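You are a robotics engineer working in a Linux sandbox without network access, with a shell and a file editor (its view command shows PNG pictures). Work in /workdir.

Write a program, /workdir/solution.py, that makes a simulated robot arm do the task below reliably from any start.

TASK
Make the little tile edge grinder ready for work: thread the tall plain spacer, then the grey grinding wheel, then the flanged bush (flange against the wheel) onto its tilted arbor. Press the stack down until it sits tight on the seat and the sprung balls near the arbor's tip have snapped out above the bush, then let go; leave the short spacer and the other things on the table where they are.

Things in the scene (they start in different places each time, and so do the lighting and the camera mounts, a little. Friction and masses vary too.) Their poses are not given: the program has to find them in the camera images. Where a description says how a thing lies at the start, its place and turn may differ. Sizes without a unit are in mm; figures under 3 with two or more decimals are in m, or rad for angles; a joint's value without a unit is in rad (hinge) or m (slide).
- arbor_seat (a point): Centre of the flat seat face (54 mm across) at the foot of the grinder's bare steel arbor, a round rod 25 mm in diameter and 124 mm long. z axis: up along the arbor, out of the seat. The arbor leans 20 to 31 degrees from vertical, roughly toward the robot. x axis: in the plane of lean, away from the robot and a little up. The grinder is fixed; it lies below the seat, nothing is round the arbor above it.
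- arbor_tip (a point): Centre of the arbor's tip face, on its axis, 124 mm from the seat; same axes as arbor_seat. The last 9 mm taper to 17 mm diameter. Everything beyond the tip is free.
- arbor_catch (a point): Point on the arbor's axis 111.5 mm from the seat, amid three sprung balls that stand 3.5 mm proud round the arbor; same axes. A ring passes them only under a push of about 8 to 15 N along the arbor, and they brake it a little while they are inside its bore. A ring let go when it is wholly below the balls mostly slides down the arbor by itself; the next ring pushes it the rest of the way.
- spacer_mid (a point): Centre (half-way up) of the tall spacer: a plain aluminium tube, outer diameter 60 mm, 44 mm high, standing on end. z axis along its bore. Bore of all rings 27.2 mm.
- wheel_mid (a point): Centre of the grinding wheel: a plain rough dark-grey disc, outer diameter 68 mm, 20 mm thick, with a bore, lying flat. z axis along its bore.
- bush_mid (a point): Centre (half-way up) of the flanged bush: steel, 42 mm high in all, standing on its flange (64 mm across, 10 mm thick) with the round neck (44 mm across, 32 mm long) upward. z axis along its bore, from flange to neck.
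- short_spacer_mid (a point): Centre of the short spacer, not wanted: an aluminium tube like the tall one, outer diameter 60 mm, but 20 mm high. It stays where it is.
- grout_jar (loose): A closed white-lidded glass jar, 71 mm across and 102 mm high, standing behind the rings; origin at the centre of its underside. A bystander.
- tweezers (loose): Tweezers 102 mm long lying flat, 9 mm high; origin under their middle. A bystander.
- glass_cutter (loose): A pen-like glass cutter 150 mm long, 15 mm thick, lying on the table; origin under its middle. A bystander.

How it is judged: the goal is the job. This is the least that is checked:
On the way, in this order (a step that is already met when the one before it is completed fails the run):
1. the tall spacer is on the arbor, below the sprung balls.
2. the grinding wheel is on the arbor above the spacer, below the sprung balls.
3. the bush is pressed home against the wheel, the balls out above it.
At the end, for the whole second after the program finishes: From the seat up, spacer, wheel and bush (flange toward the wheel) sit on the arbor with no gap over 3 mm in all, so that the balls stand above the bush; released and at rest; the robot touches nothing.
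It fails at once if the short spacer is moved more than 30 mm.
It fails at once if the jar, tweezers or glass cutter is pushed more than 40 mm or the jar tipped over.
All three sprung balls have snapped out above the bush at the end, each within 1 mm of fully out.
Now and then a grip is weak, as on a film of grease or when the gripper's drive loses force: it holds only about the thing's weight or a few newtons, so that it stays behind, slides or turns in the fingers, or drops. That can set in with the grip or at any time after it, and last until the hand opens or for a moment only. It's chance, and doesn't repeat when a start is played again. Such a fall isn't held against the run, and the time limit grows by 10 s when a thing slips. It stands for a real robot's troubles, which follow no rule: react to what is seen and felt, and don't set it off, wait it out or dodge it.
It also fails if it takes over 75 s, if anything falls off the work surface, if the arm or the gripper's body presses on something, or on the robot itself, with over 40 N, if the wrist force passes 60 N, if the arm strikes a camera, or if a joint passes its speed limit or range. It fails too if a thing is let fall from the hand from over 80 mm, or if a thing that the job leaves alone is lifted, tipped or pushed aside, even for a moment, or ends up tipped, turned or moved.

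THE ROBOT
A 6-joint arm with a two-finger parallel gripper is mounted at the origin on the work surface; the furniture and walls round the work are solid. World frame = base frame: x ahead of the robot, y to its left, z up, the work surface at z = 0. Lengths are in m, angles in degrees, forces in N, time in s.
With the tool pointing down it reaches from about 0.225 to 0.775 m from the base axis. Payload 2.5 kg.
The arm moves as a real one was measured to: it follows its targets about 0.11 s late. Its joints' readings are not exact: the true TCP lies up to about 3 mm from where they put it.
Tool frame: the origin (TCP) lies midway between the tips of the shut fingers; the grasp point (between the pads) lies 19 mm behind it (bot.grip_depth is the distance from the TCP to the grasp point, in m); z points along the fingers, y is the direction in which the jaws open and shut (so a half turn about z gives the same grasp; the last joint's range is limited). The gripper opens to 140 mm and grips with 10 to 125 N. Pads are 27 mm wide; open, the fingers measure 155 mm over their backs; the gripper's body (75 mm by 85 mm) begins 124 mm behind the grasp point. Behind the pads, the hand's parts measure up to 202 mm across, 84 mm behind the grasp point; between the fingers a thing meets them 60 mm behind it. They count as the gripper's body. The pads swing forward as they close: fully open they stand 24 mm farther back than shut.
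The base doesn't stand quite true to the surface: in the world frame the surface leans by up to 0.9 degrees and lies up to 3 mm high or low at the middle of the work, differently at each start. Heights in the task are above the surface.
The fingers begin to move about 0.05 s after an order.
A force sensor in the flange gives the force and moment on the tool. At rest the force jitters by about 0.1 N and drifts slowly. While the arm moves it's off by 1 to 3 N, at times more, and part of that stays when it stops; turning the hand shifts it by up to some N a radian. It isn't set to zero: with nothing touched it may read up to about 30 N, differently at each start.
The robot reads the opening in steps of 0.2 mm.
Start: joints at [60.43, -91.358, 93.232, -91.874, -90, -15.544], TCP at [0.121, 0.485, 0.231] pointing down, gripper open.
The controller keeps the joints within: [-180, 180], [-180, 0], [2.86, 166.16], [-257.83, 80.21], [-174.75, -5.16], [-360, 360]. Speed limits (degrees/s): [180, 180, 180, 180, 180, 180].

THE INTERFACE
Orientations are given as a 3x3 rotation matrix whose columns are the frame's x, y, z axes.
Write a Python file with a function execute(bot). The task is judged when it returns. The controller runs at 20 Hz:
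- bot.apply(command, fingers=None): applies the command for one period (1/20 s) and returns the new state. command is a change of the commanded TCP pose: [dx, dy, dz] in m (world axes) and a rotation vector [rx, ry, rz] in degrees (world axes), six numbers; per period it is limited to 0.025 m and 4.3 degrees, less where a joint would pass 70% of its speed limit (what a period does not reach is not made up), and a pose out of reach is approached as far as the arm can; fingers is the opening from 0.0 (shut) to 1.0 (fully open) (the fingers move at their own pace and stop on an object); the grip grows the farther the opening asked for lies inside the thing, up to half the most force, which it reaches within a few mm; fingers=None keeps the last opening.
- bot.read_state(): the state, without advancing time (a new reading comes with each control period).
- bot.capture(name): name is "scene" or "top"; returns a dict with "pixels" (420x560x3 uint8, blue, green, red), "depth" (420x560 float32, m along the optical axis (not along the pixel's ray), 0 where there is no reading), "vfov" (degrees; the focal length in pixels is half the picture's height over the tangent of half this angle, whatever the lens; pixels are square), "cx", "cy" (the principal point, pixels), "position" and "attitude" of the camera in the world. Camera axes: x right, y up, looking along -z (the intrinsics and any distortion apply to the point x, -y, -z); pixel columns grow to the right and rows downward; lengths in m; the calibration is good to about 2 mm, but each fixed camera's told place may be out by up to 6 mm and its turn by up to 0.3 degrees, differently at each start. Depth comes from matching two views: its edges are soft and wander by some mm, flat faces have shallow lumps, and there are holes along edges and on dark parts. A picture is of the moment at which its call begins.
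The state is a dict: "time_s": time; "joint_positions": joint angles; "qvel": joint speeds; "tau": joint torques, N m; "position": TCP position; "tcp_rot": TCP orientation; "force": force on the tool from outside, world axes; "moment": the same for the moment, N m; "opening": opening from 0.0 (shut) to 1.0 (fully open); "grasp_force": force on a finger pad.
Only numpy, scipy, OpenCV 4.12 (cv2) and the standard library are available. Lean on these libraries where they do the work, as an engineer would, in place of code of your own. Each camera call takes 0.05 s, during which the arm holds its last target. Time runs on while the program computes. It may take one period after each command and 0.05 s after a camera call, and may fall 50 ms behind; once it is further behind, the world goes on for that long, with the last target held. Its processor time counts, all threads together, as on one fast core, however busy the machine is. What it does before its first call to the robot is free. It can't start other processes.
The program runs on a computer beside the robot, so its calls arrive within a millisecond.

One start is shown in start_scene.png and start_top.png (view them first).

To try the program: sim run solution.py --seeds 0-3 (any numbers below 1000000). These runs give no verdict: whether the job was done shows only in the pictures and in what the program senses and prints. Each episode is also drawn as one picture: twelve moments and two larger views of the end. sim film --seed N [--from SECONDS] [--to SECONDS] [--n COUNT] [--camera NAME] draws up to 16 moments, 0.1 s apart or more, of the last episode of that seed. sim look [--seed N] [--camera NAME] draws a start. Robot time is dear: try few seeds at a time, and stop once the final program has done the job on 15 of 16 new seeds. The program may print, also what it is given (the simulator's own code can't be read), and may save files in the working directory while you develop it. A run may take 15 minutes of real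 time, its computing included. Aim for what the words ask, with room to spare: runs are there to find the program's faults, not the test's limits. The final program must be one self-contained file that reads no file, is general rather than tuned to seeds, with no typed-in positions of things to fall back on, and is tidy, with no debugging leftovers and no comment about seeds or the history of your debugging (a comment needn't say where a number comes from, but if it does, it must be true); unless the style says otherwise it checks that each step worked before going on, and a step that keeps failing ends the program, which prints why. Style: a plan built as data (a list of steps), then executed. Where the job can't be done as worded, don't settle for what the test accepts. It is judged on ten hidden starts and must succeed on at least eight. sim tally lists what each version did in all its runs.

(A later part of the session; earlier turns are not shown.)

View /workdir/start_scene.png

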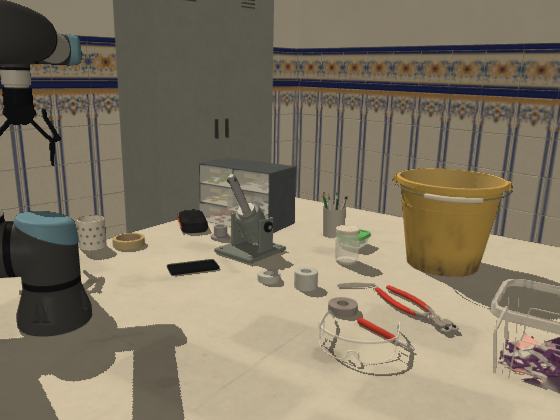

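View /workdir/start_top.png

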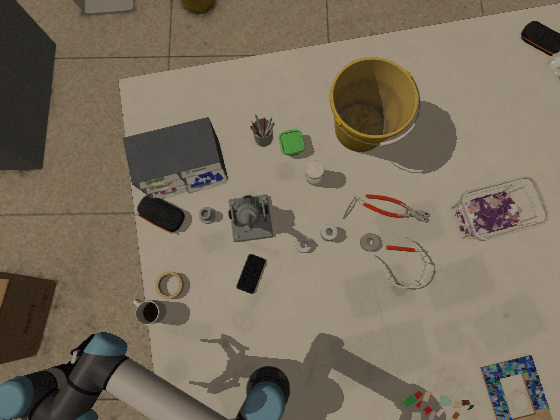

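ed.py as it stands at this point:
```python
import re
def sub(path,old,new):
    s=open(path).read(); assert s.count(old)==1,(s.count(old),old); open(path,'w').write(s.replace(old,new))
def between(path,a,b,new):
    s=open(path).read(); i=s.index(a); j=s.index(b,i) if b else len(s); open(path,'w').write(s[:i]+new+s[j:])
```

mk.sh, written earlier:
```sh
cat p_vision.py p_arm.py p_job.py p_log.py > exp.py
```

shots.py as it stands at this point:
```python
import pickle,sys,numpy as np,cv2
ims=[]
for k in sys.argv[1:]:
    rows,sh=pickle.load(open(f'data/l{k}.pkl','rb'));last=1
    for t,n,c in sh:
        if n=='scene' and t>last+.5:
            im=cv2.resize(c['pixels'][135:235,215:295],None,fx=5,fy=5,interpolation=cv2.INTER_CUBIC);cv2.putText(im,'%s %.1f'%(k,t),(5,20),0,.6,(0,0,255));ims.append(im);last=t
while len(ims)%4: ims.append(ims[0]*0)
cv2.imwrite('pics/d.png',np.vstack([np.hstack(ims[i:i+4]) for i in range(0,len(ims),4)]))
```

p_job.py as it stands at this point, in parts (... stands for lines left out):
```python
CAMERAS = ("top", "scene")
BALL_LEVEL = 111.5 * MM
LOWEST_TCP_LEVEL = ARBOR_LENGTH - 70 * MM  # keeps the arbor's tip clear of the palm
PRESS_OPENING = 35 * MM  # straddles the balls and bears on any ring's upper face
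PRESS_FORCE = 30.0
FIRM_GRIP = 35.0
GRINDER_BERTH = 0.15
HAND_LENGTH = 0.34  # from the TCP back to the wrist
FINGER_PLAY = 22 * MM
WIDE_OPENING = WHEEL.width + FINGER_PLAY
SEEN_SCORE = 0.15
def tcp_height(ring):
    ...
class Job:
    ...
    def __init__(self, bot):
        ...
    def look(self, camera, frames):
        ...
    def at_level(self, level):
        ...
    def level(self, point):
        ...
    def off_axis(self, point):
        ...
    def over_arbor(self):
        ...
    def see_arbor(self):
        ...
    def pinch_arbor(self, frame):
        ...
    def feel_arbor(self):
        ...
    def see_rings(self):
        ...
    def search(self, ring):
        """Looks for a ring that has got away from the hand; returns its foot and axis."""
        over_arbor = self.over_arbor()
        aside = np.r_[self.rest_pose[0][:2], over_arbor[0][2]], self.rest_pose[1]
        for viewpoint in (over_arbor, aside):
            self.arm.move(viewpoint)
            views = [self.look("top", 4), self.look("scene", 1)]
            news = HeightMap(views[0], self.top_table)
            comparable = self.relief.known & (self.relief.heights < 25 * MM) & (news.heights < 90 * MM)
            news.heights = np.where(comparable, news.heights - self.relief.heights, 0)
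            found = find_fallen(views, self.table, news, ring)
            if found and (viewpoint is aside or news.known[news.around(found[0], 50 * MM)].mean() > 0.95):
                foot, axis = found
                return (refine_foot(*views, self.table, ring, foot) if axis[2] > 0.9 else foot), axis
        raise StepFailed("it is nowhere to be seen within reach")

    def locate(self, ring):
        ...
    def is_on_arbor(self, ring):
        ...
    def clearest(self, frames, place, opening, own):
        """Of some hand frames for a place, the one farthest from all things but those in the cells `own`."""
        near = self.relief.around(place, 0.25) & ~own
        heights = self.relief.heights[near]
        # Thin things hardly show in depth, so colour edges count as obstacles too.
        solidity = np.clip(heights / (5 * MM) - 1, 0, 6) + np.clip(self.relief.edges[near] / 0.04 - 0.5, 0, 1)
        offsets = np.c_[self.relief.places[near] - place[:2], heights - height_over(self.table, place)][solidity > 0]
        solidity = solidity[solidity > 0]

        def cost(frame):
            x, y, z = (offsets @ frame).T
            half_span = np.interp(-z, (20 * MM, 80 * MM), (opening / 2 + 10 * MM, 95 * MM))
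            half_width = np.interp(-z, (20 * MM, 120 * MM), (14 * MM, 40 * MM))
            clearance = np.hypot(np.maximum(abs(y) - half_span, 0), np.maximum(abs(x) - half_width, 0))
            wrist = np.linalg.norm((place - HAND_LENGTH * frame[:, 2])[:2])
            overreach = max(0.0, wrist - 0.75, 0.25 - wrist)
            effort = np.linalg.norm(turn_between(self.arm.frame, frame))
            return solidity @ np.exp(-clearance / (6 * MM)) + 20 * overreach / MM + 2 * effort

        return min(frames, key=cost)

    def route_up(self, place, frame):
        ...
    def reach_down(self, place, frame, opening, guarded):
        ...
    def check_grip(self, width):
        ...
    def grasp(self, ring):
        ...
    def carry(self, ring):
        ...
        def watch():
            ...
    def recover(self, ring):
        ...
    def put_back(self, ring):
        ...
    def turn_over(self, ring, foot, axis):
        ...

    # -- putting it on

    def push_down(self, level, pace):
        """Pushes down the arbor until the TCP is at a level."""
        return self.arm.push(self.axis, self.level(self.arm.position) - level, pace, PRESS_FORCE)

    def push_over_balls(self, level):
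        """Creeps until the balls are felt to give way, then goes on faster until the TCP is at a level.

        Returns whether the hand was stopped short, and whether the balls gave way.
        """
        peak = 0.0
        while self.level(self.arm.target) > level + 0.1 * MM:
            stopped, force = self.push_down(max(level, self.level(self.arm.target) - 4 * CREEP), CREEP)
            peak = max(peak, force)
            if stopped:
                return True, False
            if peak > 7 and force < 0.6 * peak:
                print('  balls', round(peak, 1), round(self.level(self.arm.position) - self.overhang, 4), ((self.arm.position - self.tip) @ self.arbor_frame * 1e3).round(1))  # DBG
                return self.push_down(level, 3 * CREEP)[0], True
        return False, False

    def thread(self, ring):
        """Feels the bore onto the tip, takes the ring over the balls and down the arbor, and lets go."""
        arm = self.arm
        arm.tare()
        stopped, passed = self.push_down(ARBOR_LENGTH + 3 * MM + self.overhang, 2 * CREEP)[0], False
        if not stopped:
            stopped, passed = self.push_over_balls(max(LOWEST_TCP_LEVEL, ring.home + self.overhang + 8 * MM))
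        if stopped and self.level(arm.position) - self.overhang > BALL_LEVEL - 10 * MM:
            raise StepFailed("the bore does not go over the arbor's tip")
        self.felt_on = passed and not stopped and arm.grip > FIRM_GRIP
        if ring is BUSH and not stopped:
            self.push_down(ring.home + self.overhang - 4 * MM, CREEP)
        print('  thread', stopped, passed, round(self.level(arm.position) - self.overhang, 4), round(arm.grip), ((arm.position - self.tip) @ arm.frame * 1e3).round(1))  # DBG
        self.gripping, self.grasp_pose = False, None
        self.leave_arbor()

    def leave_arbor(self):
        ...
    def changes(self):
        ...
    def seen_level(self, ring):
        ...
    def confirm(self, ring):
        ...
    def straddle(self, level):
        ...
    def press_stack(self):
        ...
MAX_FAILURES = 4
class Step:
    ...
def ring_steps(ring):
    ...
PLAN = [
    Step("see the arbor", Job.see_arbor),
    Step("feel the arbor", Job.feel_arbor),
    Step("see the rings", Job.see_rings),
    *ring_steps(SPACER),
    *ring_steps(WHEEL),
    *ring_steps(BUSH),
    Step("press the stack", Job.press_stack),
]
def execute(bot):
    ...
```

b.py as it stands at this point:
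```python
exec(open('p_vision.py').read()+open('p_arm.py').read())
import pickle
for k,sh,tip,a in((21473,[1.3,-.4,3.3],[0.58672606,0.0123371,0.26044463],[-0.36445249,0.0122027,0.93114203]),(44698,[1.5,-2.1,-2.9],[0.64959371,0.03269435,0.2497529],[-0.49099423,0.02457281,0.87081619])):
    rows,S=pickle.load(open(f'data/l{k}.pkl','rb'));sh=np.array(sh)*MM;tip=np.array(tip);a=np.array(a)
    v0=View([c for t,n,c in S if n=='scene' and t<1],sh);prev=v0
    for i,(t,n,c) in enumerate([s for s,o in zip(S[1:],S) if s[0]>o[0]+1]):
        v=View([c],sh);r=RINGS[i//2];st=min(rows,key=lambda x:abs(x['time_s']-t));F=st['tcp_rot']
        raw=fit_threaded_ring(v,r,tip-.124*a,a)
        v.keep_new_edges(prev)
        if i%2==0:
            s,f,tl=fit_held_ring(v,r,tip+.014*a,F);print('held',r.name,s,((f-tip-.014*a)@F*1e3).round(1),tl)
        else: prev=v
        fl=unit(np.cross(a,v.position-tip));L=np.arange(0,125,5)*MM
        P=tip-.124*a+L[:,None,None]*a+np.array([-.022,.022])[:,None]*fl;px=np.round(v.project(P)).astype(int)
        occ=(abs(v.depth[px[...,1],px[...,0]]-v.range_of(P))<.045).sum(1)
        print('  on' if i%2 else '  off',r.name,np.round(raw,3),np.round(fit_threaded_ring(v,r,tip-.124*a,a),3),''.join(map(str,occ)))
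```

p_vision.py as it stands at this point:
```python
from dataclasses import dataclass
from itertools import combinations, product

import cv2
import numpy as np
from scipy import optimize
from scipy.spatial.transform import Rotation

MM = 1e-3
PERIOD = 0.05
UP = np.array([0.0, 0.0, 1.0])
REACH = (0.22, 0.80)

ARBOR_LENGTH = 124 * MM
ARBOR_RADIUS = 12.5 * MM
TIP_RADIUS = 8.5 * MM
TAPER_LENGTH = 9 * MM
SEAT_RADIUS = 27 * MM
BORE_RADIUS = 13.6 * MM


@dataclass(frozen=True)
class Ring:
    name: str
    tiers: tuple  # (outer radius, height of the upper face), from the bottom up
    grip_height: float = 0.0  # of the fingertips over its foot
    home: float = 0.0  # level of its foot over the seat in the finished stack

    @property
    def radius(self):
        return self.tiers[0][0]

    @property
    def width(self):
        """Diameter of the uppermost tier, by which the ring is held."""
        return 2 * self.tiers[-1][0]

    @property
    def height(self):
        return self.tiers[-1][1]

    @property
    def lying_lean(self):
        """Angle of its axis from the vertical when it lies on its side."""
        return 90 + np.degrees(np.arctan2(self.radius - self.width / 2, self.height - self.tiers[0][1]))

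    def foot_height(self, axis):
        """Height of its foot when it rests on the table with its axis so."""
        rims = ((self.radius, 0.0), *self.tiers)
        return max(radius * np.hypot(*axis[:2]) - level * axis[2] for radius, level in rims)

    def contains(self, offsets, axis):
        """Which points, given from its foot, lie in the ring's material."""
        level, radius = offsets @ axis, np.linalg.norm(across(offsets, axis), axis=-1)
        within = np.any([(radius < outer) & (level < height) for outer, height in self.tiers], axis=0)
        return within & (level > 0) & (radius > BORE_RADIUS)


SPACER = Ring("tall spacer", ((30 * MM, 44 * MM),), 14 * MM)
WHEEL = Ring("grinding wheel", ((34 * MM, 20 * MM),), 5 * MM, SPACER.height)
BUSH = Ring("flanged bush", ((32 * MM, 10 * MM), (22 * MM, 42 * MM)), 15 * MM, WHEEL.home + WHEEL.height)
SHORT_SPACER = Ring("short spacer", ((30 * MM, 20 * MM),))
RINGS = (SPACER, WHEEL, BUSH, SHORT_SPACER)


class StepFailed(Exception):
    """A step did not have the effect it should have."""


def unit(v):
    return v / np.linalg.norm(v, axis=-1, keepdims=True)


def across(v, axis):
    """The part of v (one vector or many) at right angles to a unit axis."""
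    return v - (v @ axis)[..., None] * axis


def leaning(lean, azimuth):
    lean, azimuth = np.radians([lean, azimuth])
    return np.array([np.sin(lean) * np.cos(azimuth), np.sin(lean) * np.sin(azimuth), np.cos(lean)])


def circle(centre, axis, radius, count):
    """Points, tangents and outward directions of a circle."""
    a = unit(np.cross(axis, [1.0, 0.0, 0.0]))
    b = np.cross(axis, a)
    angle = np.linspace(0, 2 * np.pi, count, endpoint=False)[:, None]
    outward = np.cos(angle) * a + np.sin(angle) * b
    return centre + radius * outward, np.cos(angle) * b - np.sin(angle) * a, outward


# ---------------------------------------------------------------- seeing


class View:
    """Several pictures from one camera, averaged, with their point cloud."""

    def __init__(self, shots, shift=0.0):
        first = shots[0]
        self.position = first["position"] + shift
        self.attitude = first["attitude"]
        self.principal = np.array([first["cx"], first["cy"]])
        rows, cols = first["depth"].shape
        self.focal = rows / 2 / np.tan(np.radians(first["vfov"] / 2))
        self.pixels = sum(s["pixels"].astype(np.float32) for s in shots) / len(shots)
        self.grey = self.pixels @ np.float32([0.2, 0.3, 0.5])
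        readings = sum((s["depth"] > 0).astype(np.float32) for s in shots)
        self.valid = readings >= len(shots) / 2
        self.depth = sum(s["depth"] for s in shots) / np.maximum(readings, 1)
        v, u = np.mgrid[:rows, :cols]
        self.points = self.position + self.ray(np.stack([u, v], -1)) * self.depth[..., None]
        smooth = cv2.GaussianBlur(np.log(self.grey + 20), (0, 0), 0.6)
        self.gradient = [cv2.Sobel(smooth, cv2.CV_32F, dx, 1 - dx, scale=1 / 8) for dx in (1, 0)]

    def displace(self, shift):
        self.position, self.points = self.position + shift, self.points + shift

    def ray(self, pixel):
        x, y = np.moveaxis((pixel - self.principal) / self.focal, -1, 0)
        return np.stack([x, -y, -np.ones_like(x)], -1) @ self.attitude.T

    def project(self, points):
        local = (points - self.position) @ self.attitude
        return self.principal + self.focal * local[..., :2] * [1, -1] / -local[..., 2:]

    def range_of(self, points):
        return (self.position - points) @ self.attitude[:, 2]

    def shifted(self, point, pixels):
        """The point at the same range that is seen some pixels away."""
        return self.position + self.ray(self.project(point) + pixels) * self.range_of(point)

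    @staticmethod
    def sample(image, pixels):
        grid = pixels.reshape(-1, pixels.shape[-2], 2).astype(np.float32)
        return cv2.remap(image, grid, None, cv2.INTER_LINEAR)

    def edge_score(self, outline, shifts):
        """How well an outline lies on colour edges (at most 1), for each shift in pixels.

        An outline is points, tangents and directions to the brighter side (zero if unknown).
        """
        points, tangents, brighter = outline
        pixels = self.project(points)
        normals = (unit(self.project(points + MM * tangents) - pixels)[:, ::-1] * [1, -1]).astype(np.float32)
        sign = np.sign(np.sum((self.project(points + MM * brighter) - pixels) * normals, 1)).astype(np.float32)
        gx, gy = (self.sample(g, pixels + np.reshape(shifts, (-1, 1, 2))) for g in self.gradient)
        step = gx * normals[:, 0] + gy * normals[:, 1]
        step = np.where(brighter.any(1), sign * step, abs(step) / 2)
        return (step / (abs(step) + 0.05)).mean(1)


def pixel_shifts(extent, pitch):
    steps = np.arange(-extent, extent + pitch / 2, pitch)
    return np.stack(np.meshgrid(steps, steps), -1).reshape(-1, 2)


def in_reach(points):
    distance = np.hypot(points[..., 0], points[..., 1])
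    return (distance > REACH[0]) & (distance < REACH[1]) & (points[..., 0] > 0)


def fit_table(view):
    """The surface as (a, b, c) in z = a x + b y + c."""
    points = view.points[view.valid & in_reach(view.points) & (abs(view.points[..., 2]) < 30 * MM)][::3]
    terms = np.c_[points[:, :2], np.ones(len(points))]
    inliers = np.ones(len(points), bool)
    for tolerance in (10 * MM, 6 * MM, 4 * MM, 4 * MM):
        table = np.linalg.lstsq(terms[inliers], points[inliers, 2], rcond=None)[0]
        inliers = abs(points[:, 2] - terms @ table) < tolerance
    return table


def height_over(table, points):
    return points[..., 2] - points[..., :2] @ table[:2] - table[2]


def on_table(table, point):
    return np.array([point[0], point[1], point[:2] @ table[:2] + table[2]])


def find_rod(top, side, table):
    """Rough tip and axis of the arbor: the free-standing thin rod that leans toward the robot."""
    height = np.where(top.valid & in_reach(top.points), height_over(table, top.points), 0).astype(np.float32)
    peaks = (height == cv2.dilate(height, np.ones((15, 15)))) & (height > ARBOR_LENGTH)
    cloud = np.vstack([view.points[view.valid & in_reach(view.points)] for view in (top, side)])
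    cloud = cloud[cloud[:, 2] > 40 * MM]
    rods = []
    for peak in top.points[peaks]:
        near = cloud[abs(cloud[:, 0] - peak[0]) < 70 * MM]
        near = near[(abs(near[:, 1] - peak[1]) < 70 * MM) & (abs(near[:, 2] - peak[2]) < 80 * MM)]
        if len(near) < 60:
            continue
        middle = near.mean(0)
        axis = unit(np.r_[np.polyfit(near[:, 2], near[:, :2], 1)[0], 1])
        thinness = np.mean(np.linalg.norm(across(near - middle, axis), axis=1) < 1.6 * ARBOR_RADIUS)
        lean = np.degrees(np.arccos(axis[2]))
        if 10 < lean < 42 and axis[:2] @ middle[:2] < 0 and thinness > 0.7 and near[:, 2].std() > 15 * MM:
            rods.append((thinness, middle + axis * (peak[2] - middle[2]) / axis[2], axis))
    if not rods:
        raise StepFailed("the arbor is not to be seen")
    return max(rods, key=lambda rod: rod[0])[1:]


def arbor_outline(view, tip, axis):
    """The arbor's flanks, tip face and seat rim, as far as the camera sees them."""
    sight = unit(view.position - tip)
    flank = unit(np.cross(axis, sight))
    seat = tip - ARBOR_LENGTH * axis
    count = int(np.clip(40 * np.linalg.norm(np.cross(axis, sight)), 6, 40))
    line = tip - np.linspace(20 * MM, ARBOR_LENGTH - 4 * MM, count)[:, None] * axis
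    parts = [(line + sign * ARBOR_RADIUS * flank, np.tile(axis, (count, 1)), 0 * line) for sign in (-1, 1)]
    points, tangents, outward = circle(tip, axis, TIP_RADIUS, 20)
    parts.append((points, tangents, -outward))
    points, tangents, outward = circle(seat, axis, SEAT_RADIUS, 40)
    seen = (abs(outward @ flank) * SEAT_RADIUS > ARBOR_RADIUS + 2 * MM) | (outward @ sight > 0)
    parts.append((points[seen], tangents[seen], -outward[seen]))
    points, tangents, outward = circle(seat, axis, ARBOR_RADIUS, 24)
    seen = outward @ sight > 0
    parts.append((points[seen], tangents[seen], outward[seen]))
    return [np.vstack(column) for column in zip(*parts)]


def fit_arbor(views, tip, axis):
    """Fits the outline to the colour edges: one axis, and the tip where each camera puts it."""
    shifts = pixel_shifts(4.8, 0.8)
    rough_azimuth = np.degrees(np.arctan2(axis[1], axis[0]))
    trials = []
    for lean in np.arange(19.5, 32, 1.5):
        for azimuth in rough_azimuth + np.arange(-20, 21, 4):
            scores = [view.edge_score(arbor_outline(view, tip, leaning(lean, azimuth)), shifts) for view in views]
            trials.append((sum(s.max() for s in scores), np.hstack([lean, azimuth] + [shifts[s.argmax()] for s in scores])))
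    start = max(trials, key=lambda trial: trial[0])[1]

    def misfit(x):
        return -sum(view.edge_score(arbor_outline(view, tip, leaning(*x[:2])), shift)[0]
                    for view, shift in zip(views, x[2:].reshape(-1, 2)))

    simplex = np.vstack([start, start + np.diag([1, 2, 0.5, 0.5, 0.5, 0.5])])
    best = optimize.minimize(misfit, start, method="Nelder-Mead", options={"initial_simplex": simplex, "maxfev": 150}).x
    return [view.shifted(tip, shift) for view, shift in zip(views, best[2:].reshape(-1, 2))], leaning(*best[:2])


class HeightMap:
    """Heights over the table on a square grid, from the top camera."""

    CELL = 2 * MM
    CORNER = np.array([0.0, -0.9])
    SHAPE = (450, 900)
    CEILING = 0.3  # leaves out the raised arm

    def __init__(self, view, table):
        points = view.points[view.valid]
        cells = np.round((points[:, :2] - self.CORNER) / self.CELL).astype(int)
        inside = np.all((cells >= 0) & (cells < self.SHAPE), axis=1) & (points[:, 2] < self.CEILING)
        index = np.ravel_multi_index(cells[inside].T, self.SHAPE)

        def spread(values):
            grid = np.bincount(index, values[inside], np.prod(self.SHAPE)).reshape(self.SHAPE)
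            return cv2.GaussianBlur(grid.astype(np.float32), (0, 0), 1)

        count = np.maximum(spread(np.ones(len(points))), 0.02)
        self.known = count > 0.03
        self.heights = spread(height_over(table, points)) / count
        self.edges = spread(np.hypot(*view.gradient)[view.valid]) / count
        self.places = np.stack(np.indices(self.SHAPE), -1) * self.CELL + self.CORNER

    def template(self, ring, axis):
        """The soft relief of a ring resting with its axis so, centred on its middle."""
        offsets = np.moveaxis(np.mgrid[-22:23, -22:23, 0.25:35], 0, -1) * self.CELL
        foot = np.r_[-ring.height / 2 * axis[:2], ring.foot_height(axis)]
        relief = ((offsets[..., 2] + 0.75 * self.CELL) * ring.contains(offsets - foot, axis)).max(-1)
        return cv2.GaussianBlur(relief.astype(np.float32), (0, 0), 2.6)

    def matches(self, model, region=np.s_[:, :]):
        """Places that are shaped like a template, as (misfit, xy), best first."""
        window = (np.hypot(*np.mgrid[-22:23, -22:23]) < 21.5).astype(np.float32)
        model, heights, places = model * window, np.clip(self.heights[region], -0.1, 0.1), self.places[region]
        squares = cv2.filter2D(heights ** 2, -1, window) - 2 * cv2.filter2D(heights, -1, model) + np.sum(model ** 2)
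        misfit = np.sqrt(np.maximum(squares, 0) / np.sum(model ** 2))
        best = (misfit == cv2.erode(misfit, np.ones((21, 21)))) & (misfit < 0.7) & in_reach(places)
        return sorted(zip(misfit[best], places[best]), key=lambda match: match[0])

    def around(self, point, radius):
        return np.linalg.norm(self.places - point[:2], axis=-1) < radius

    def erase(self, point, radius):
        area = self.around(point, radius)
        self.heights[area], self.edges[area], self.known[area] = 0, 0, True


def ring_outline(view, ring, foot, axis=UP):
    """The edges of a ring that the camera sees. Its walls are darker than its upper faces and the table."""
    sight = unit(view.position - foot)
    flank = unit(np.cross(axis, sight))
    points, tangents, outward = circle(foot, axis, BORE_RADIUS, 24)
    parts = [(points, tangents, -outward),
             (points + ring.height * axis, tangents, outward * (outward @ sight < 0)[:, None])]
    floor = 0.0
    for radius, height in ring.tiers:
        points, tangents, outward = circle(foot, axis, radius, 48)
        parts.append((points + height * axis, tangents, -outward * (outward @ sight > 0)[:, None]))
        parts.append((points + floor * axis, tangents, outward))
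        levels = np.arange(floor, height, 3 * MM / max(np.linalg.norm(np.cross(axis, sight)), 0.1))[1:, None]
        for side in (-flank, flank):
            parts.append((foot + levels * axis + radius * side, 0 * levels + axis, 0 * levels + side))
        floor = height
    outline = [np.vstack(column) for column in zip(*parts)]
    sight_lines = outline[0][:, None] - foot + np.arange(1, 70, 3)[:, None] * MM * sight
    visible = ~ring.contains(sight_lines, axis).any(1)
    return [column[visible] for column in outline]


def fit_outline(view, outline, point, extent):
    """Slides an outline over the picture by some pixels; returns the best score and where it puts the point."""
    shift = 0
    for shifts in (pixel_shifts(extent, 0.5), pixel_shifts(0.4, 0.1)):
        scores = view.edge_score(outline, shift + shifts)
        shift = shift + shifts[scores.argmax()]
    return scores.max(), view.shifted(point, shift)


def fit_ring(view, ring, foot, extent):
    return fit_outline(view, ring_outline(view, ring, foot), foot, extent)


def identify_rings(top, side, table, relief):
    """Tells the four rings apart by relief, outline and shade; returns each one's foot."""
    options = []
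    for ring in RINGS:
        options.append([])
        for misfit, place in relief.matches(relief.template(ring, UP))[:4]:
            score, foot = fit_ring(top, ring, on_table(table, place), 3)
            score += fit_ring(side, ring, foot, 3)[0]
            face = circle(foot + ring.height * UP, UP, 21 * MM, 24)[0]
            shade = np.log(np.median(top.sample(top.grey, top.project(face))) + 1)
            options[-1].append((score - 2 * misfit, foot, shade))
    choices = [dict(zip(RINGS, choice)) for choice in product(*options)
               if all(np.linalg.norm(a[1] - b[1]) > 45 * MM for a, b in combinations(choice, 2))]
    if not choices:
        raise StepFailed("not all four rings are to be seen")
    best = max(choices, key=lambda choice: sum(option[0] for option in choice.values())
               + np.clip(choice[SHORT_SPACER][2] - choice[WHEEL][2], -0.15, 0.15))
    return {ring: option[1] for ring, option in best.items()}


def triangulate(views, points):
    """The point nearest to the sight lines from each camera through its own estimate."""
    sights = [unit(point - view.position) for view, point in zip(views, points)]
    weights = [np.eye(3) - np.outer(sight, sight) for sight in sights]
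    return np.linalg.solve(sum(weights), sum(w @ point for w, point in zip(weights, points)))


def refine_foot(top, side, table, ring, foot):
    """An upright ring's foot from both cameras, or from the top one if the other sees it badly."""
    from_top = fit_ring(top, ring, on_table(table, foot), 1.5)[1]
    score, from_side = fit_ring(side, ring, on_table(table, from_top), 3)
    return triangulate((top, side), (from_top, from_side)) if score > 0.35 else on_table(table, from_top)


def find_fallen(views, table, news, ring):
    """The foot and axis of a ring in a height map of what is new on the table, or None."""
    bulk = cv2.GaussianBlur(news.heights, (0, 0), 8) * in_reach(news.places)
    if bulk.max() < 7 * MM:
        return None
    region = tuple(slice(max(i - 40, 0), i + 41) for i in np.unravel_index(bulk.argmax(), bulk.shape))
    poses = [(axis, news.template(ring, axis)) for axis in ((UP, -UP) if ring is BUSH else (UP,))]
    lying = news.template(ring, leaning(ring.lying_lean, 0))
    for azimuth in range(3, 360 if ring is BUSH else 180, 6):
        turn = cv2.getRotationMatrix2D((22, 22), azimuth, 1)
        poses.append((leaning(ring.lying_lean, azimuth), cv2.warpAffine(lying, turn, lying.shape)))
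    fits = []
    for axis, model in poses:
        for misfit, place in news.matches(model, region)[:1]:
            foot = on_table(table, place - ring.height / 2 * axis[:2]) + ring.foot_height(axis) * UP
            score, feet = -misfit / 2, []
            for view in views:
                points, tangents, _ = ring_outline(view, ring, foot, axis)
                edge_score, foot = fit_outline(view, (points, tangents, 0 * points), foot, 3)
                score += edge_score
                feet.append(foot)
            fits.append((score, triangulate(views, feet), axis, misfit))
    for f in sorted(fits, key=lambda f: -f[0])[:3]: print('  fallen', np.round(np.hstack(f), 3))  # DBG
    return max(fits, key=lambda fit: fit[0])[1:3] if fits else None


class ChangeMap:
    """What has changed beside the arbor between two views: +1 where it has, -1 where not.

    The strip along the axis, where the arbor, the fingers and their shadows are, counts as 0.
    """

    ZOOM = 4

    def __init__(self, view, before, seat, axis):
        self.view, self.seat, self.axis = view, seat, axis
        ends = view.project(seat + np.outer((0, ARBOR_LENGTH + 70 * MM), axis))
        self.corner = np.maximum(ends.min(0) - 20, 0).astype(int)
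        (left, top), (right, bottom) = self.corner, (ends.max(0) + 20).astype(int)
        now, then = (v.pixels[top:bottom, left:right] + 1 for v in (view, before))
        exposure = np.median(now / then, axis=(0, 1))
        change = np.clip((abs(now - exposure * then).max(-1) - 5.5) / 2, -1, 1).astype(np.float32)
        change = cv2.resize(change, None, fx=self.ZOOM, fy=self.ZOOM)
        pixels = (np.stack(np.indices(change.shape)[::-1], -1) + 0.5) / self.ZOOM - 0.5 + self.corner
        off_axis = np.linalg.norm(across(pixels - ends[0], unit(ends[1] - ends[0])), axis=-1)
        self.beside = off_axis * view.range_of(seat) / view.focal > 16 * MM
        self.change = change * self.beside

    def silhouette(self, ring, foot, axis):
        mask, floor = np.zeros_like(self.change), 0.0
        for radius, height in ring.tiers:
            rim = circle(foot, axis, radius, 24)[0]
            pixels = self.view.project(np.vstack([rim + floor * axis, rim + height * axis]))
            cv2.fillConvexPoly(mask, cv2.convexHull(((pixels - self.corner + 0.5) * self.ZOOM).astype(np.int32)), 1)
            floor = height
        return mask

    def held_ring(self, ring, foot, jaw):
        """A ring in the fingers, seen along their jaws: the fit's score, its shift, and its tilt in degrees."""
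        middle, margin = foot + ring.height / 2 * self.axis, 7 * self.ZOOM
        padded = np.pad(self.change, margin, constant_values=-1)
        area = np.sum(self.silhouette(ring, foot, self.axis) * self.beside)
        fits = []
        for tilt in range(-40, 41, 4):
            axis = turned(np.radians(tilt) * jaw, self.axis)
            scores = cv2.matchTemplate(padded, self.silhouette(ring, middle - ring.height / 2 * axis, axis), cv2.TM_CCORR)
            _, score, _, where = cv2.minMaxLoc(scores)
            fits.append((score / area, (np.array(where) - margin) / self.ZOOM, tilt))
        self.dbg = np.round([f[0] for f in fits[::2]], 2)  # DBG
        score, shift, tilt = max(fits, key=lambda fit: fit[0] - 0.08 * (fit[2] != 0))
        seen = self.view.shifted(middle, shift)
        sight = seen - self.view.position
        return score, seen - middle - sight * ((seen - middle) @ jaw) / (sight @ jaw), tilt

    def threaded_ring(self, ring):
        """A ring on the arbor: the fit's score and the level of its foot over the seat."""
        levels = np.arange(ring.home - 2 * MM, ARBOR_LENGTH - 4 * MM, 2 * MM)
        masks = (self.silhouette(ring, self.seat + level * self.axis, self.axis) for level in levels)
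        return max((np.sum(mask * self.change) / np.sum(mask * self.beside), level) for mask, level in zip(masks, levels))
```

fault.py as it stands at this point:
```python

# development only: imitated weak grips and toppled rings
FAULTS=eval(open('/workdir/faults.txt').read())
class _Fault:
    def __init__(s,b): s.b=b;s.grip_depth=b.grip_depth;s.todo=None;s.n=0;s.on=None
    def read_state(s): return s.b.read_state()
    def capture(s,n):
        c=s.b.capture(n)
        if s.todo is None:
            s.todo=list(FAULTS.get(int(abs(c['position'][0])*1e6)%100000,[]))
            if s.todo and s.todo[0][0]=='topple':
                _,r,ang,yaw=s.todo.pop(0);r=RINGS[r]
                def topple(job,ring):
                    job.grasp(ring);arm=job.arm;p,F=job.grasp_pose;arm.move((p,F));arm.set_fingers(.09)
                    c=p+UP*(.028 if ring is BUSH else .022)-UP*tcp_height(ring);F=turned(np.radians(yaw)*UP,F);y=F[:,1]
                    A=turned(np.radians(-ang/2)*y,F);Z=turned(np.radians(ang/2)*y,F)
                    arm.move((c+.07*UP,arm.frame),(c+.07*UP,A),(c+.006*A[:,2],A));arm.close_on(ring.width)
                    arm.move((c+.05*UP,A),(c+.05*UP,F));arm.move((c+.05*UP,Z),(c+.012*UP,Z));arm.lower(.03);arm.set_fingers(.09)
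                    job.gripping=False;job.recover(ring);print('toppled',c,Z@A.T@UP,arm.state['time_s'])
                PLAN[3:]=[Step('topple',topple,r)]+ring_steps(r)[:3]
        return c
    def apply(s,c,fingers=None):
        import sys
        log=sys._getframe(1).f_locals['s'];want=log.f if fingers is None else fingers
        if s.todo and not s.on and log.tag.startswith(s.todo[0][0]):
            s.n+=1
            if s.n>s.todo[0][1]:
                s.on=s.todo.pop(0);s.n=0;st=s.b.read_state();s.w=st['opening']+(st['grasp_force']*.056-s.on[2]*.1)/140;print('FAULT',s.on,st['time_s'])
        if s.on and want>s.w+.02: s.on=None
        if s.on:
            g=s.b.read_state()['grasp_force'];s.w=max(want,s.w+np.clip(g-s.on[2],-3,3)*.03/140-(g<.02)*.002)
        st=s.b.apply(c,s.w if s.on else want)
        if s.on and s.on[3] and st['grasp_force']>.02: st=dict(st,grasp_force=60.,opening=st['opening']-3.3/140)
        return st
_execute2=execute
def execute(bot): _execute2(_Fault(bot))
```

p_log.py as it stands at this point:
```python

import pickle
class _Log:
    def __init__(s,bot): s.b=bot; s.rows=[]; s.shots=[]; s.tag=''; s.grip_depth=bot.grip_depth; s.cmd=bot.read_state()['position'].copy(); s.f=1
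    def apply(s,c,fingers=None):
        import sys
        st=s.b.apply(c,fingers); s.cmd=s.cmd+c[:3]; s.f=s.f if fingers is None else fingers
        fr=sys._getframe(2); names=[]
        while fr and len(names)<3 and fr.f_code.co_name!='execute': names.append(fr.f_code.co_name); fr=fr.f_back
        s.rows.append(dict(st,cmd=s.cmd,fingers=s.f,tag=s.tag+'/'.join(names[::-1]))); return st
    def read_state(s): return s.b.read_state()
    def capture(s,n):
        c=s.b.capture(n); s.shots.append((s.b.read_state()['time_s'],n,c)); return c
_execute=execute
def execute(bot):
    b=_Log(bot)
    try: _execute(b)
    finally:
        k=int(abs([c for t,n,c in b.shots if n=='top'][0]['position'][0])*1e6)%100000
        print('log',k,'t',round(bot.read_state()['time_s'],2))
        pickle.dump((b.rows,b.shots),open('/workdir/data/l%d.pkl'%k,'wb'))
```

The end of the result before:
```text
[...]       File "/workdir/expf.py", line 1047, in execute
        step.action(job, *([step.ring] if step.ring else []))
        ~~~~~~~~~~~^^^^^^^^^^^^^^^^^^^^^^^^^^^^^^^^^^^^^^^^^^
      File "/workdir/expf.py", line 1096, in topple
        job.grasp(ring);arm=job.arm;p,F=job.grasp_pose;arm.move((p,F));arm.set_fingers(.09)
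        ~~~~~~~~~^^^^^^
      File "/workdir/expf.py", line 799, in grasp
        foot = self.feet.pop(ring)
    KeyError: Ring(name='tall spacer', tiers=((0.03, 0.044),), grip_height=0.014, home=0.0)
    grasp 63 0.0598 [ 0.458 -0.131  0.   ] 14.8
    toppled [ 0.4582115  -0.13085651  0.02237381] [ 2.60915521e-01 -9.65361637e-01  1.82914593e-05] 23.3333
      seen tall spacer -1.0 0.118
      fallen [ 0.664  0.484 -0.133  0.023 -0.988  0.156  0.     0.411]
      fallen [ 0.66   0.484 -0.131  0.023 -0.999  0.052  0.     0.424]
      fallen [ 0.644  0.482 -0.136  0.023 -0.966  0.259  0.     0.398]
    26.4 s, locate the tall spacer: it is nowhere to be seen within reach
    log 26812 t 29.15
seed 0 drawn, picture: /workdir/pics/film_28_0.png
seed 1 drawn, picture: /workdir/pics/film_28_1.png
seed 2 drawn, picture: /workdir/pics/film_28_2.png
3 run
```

```bash
cd /workdir; sim film --seed 0 --from 18 --to 27 --n 16 --camera scene
```

View /workdir/pics/film_28_0.png

View /workdir/pics/film_28_2.png

```text
picture: /workdir/pics/part_1_0.png
```

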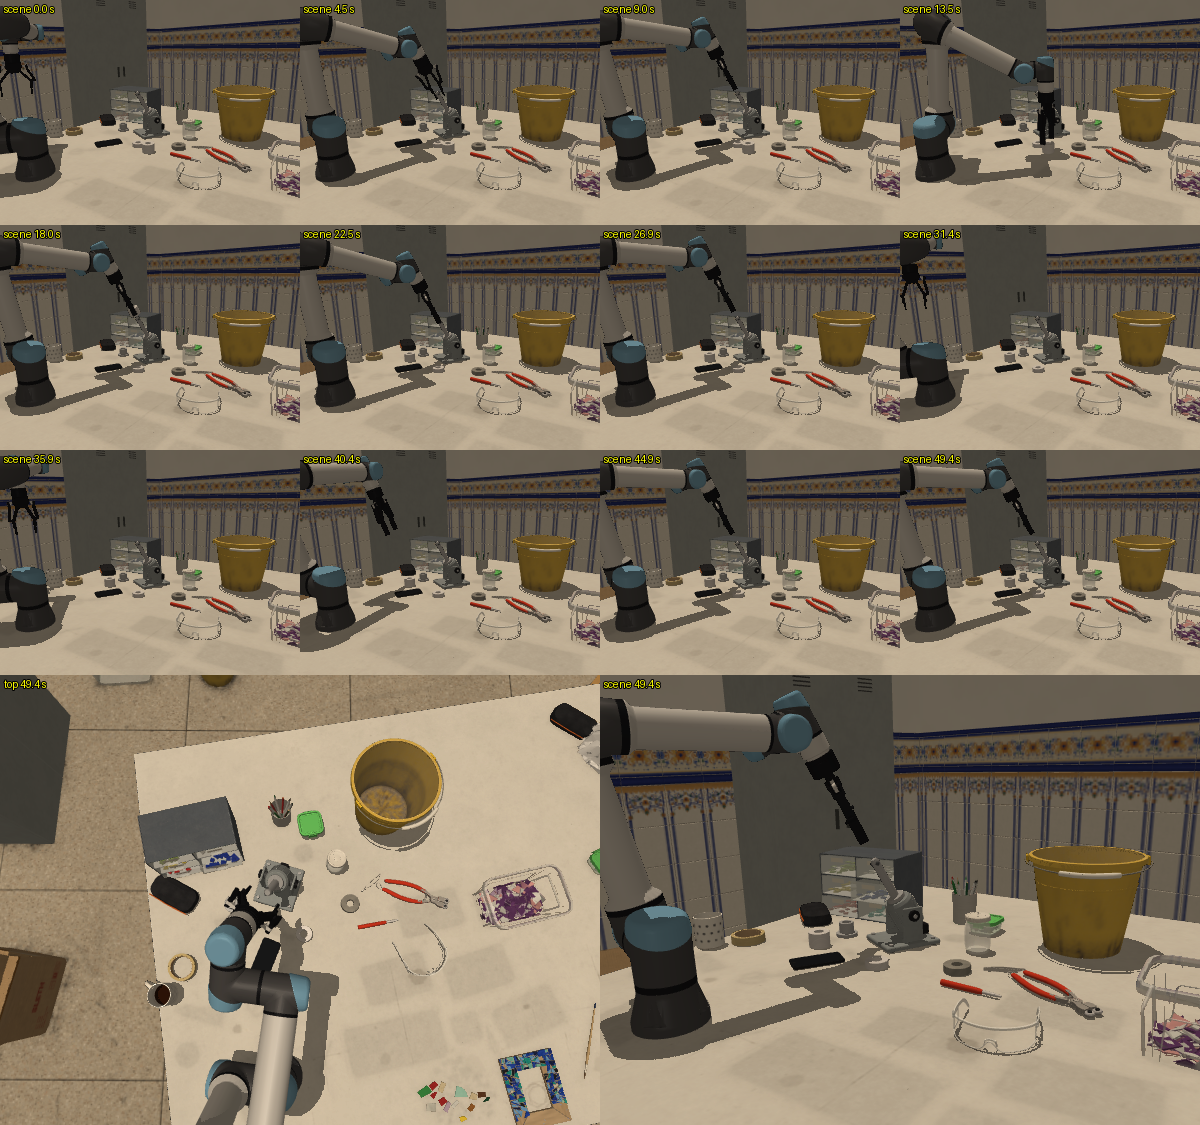

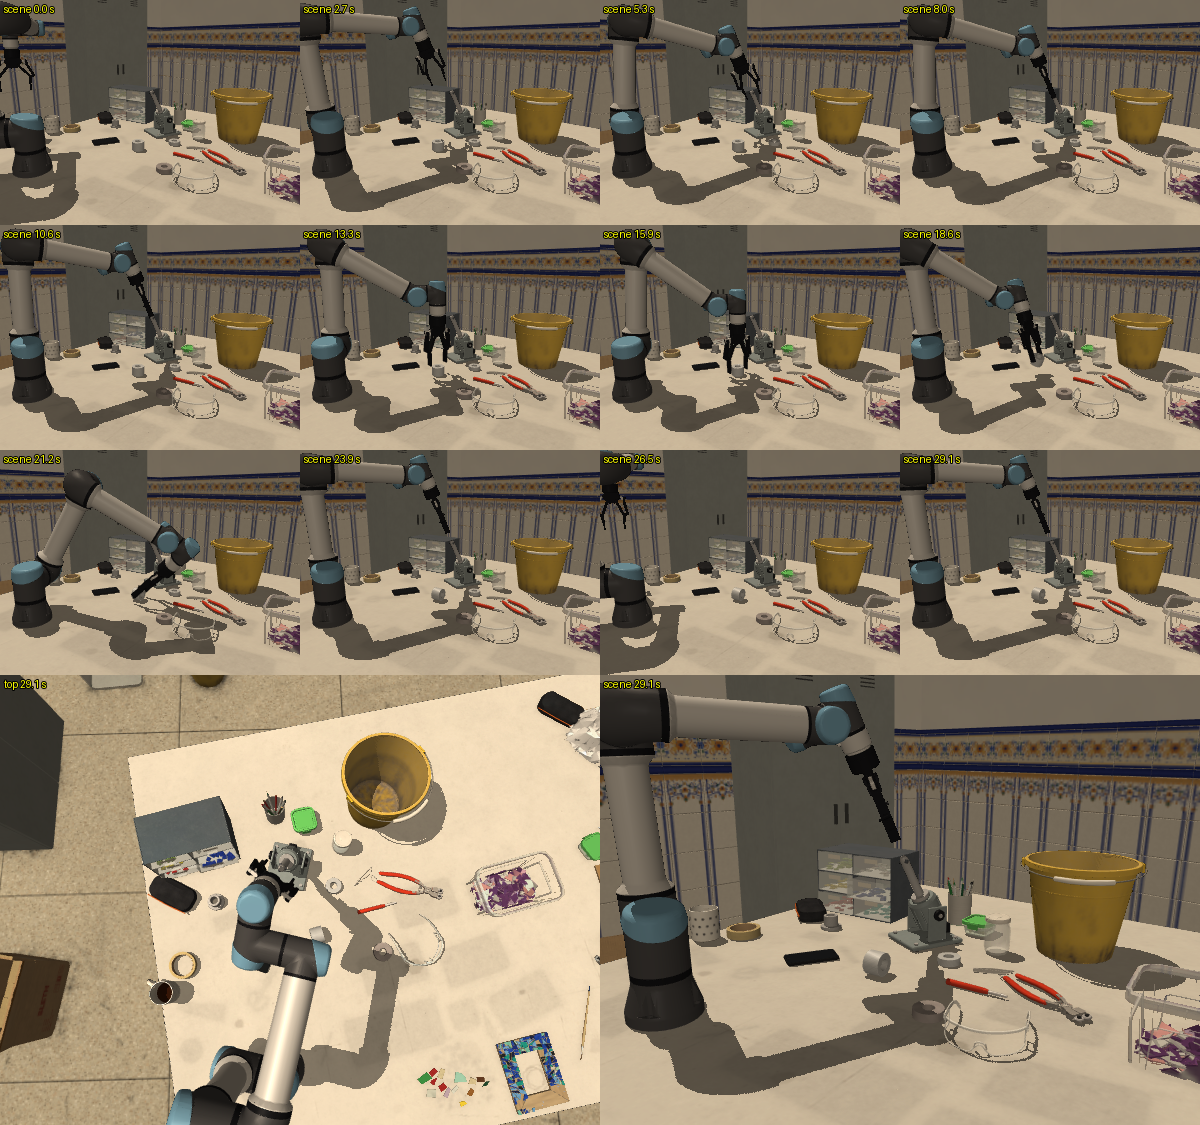

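```bash
cd /workdir; cat > f.py <<'E'
exec(open('rp.py').read())
import sys
f='data/l%s.pkl'%sys.argv[1]
j,rows,late=replay(f);_,S=pickle.load(open(f,'rb'));ring=RINGS[int(sys.argv[2])]
j.relief.erase(j.feet[ring],.04)
idx=[i for i in range(11,len(S)) if S[i][1]=='scene' and S[i-1][1]=='top'];R=[]
for i in idx:
    views=[View([s[2] for s in S[i-4:i]],j.camera_shift['top']),View([S[i][2]],j.camera_shift['scene'])]
    news=HeightMap(views[0],j.top_table)
    c=j.relief.known&(j.relief.heights<.025)&(news.heights<.09);news.heights=np.where(c,news.heights-j.relief.heights,0)
    print(find_fallen(views,j.table,news,ring))
    im=cv2.applyColorMap(np.clip(news.heights/.07*255,0,255).astype(np.uint8),cv2.COLORMAP_TURBO);im[~news.known]=0
    ims=[im[::-1,::-1]]
    for v in views:
        u,w=v.project(j.feet[ring]+[0,0,.02]).astype(int);ims.append(cv2.resize(v.pixels[w-30:w+30,u-30:u+30].astype(np.uint8),(450,450),interpolation=cv2.INTER_CUBIC))
    R.append(np.hstack(ims))
cv2.imwrite('pics/d.png',np.vstack(R))
E
python3 f.py 26812 0
```

View /workdir/pics/d.png

View /workdir/pics/part_1_0.png

```text
  fallen [ 0.658  0.484 -0.134  0.023 -0.988  0.156  0.     0.422]
  fallen [ 0.653  0.484 -0.131  0.023 -0.999  0.052  0.     0.437]
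  fallen [ 0.638  0.483 -0.136  0.023 -0.966  0.259  0.     0.408]
(array([ 0.4840253 , -0.13355945,  0.02333439]), array([-9.87688341e-01,  1.56434465e-01,  6.12323400e-17]))
None
```

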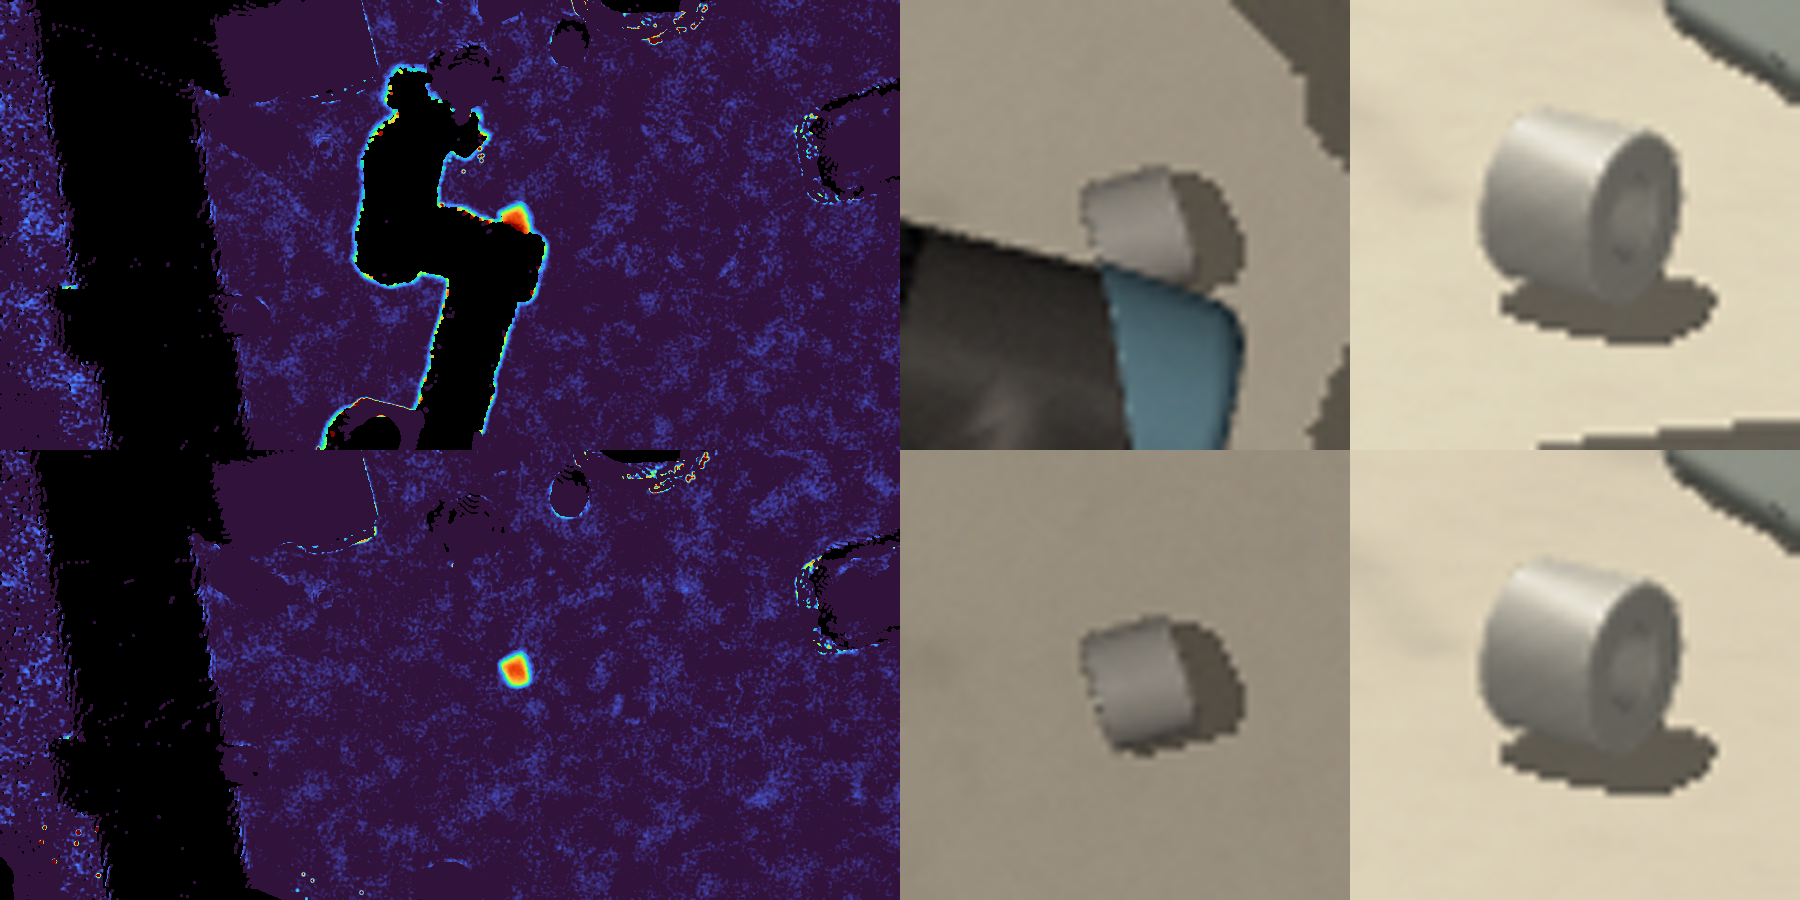

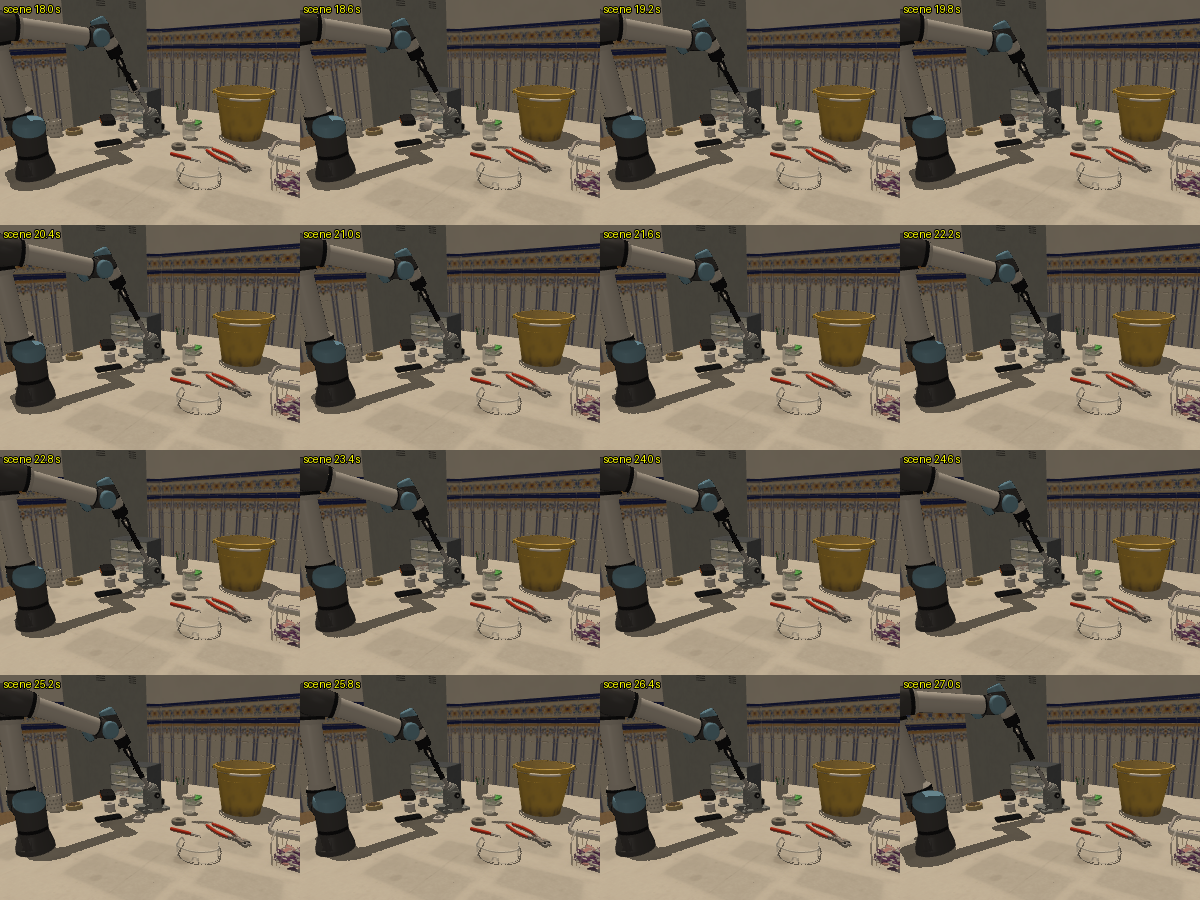

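```bash
cd /workdir; cat > e4.py <<'E'
from ed import *
p='p_job.py'
between(p,'            comparable = self','            found = ','            news.subtract(self.relief)\n')
sub(p,'self.relief.around(place, 0.25)','self.relief.around(place, 0.15 + HAND_LENGTH * max(np.hypot(*f[:2, 2]) for f in frames))')
between(p,'            half_width = np.interp(-z','            wrist = ','''            half_width = np.interp(-z, (20 * MM, 120 * MM, 250 * MM), (14 * MM, 40 * MM, 80 * MM))
            clearance = np.hypot(np.maximum(abs(y) - half_span, 0), np.maximum(abs(x) - half_width, 0))
''')
sub(p,"def push_over_balls(self, level):","def push_over_balls(self, level, go_on=lambda: True):")
sub(p,"while self.level(self.arm.target) > level + 0.1 * MM:","while self.level(self.arm.target) > level + 0.1 * MM and go_on():")
sub(p,"            stopped, passed = self.push_over_balls(max(LOWEST_TCP_LEVEL, ring.home + self.overhang + 8 * MM))","""            release_level = max(LOWEST_TCP_LEVEL, ring.home + self.overhang + 8 * MM)
            stopped, passed = self.push_over_balls(release_level, go_on=lambda: arm.holds(ring.width))""")
p='p_vision.py'
sub(p,'''    def erase(''','''    def subtract(self, earlier):
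        """Leaves only low things that have come onto the bare table since an earlier map."""
        comparable = self.known & earlier.known & (abs(earlier.heights) < 25 * MM) & (abs(self.heights) < 90 * MM)
        self.heights = np.where(comparable, self.heights - earlier.heights, 0)

    def erase(''')
between('f.py','    c=j.relief','    print(find','    news.subtract(j.relief)\n')
p='fault.py'
sub(p,"s.w=st['opening']+(st['grasp_force']*.056-s.on[2]*.1)/140","s.w=st['opening']-2/140")
sub(p,"np.clip(g-s.on[2],-3,3)*.03/140","(g-s.on[2])*.02/140")
sub(p,"want>s.w+.02","want>s.w+.06")
sub(p,"PLAN[3:]=[Step('topple',topple,r)]+ring_steps(r)[:3]","PLAN[3:]=[Step('topple',topple,r)]+ring_steps(r)[:3];import sys;f=sys._getframe()\n                while 'names' not in f.f_locals or 'failures' not in f.f_locals: f=f.f_back\n                f.f_locals['names'][:]=[x.name for x in PLAN]")
sub('p_log.py',"pickle.dump((b.rows,b.shots)","pickle.dump((b.rows,b.shots[:28])")
E
cat > faults.txt <<'E'
{45053:[('thread the tall',22,4,1),('thread the grind',22,4,1),('thread the flang',22,4,1)],
 26812:[('topple',0,90,20)]}
E
python3 e4.py && python3 f.py 26812 0 && sh mk.sh && sim run expf.py --seeds 0,2 | grep -v -e pinch -e touch -e shifts
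```

```text
  fallen [ 0.651  0.484 -0.134  0.023 -0.988  0.156  0.     0.44 ]
  fallen [ 0.644  0.484 -0.131  0.023 -0.999  0.052  0.     0.454]
  fallen [ 0.63   0.482 -0.136  0.023 -0.966  0.259  0.     0.426]
(array([ 0.48412358, -0.13373061,  0.02287252]), array([-9.87688341e-01,  1.56434465e-01,  6.12323400e-17]))
  fallen [ 0.735  0.462 -0.153  0.033 -0.259  0.966  0.     0.152]
  fallen [ 0.703  0.467 -0.15   0.032 -0.358  0.934  0.     0.144]
  fallen [ 0.681  0.461 -0.153  0.032 -0.156  0.988  0.     0.172]
(array([ 0.46248663, -0.15330057,  0.03276321]), array([-2.58819045e-01,  9.65925826e-01,  6.12323400e-17]))
seed 0: ran (77.26 s, 1.06 s of it while the program computed)
  peaks (forces smoothed over 0.04 s; joint_speed as a share of its limit): {'wrist_N': 33.5, 'joint_speed': 0.65}
  printed:
    grasp 62 0.0617 [ 0.467 -0.168 -0.   ] 15.0
      inspect 0.86 0 [-2.3  0.  -2.9]
    FAULT ('thread the tall', 22, 4, 1) 18.4583
      balls 15.5 0.0579 [ 1.9 -0.3 55.2]
      thread False True 0.0453 60 [ 2.3 -0.2 67.7]
      seen tall spacer 0.58 0.094
      seen tall spacer 0.92 -0.002
    grasp 64 0.0673 [ 0.598 -0.248  0.001] 37.6
    37.8 s, grasp the grinding wheel: no firm grip (33 N at 67 mm)
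      put back True 0.0019 38.7
    grasp 65 0.0669 [ 0.598 -0.248  0.001] 40.0
    40.2 s, grasp the grinding wheel: no firm grip (14 N at 66 mm)
      put back True 0.0021 41.1
    grasp 65 0.0669 [ 0.598 -0.248  0.001] 42.3
      inspect 0.78 0 [-0.7 -0.  -1.3]
    FAULT ('thread the grind', 22, 4, 1) 45.8833
      thread False False 0.0545 60 [-0.2  0.1 68.7]
      seen grinding wheel 0.3 0.116
      balls 22.6 0.1321 [-3.9  6.3 -8.9]
      seen grinding wheel 0.8 0.042
    grasp 62 0.0442 [0.596 0.185 0.005] 63.2
      inspect 0.63 0 [ 0.9 -0.  -1.3]
    FAULT ('thread the flang', 22, 4, 1) 66.5917
      balls 17.2 0.1041 [-0.8  0.2  6.2]
      thread False True 0.0612 60 [-0.3  0.  49.2]
      seen flanged bush 0.68 0.064
    excess -0.41
    The grinder is ready.
    log 45053 t 75.89
seed 2: ran (43.47 s, 1.22 s of it while the program computed)
  peaks (forces smoothed over 0.04 s; joint_speed as a share of its limit): {'wrist_N': 20.66, 'joint_speed': 0.66}
  printed:
    grasp 63 0.0598 [ 0.458 -0.131  0.001] 14.8
    toppled [ 0.45809068 -0.13077839  0.02266479] [ 2.60922277e-01 -9.65359811e-01  1.83692925e-05] 23.3333
      seen tall spacer -1.0 0.118
      fallen [ 0.652  0.484 -0.134  0.023 -0.988  0.156  0.     0.443]
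      fallen [ 0.649  0.484 -0.131  0.023 -0.999  0.052  0.     0.455]
      fallen [ 0.624  0.483 -0.137  0.023 -0.966  0.259  0.     0.43 ]
      fallen [ 0.728  0.462 -0.153  0.033 -0.259  0.966  0.     0.155]
      fallen [ 0.698  0.466 -0.15   0.032 -0.358  0.934  0.     0.14 ]
      fallen [ 0.676  0.46  -0.153  0.032 -0.156  0.988  0.     0.185]
      turned [-0.0001  0.0001 -0.0031] 35.0
    grasp 62 0.0612 [ 0.456 -0.132  0.002] 39.7
      inspect 0.74 0 [ 2.6 -0.  -1.2]
    The grinder is ready.
    log 26812 t 42.17
seed 0 drawn, picture: /workdir/pics/film_30_0.png
seed 2 drawn, picture: /workdir/pics/film_30_2.png
2 run
```

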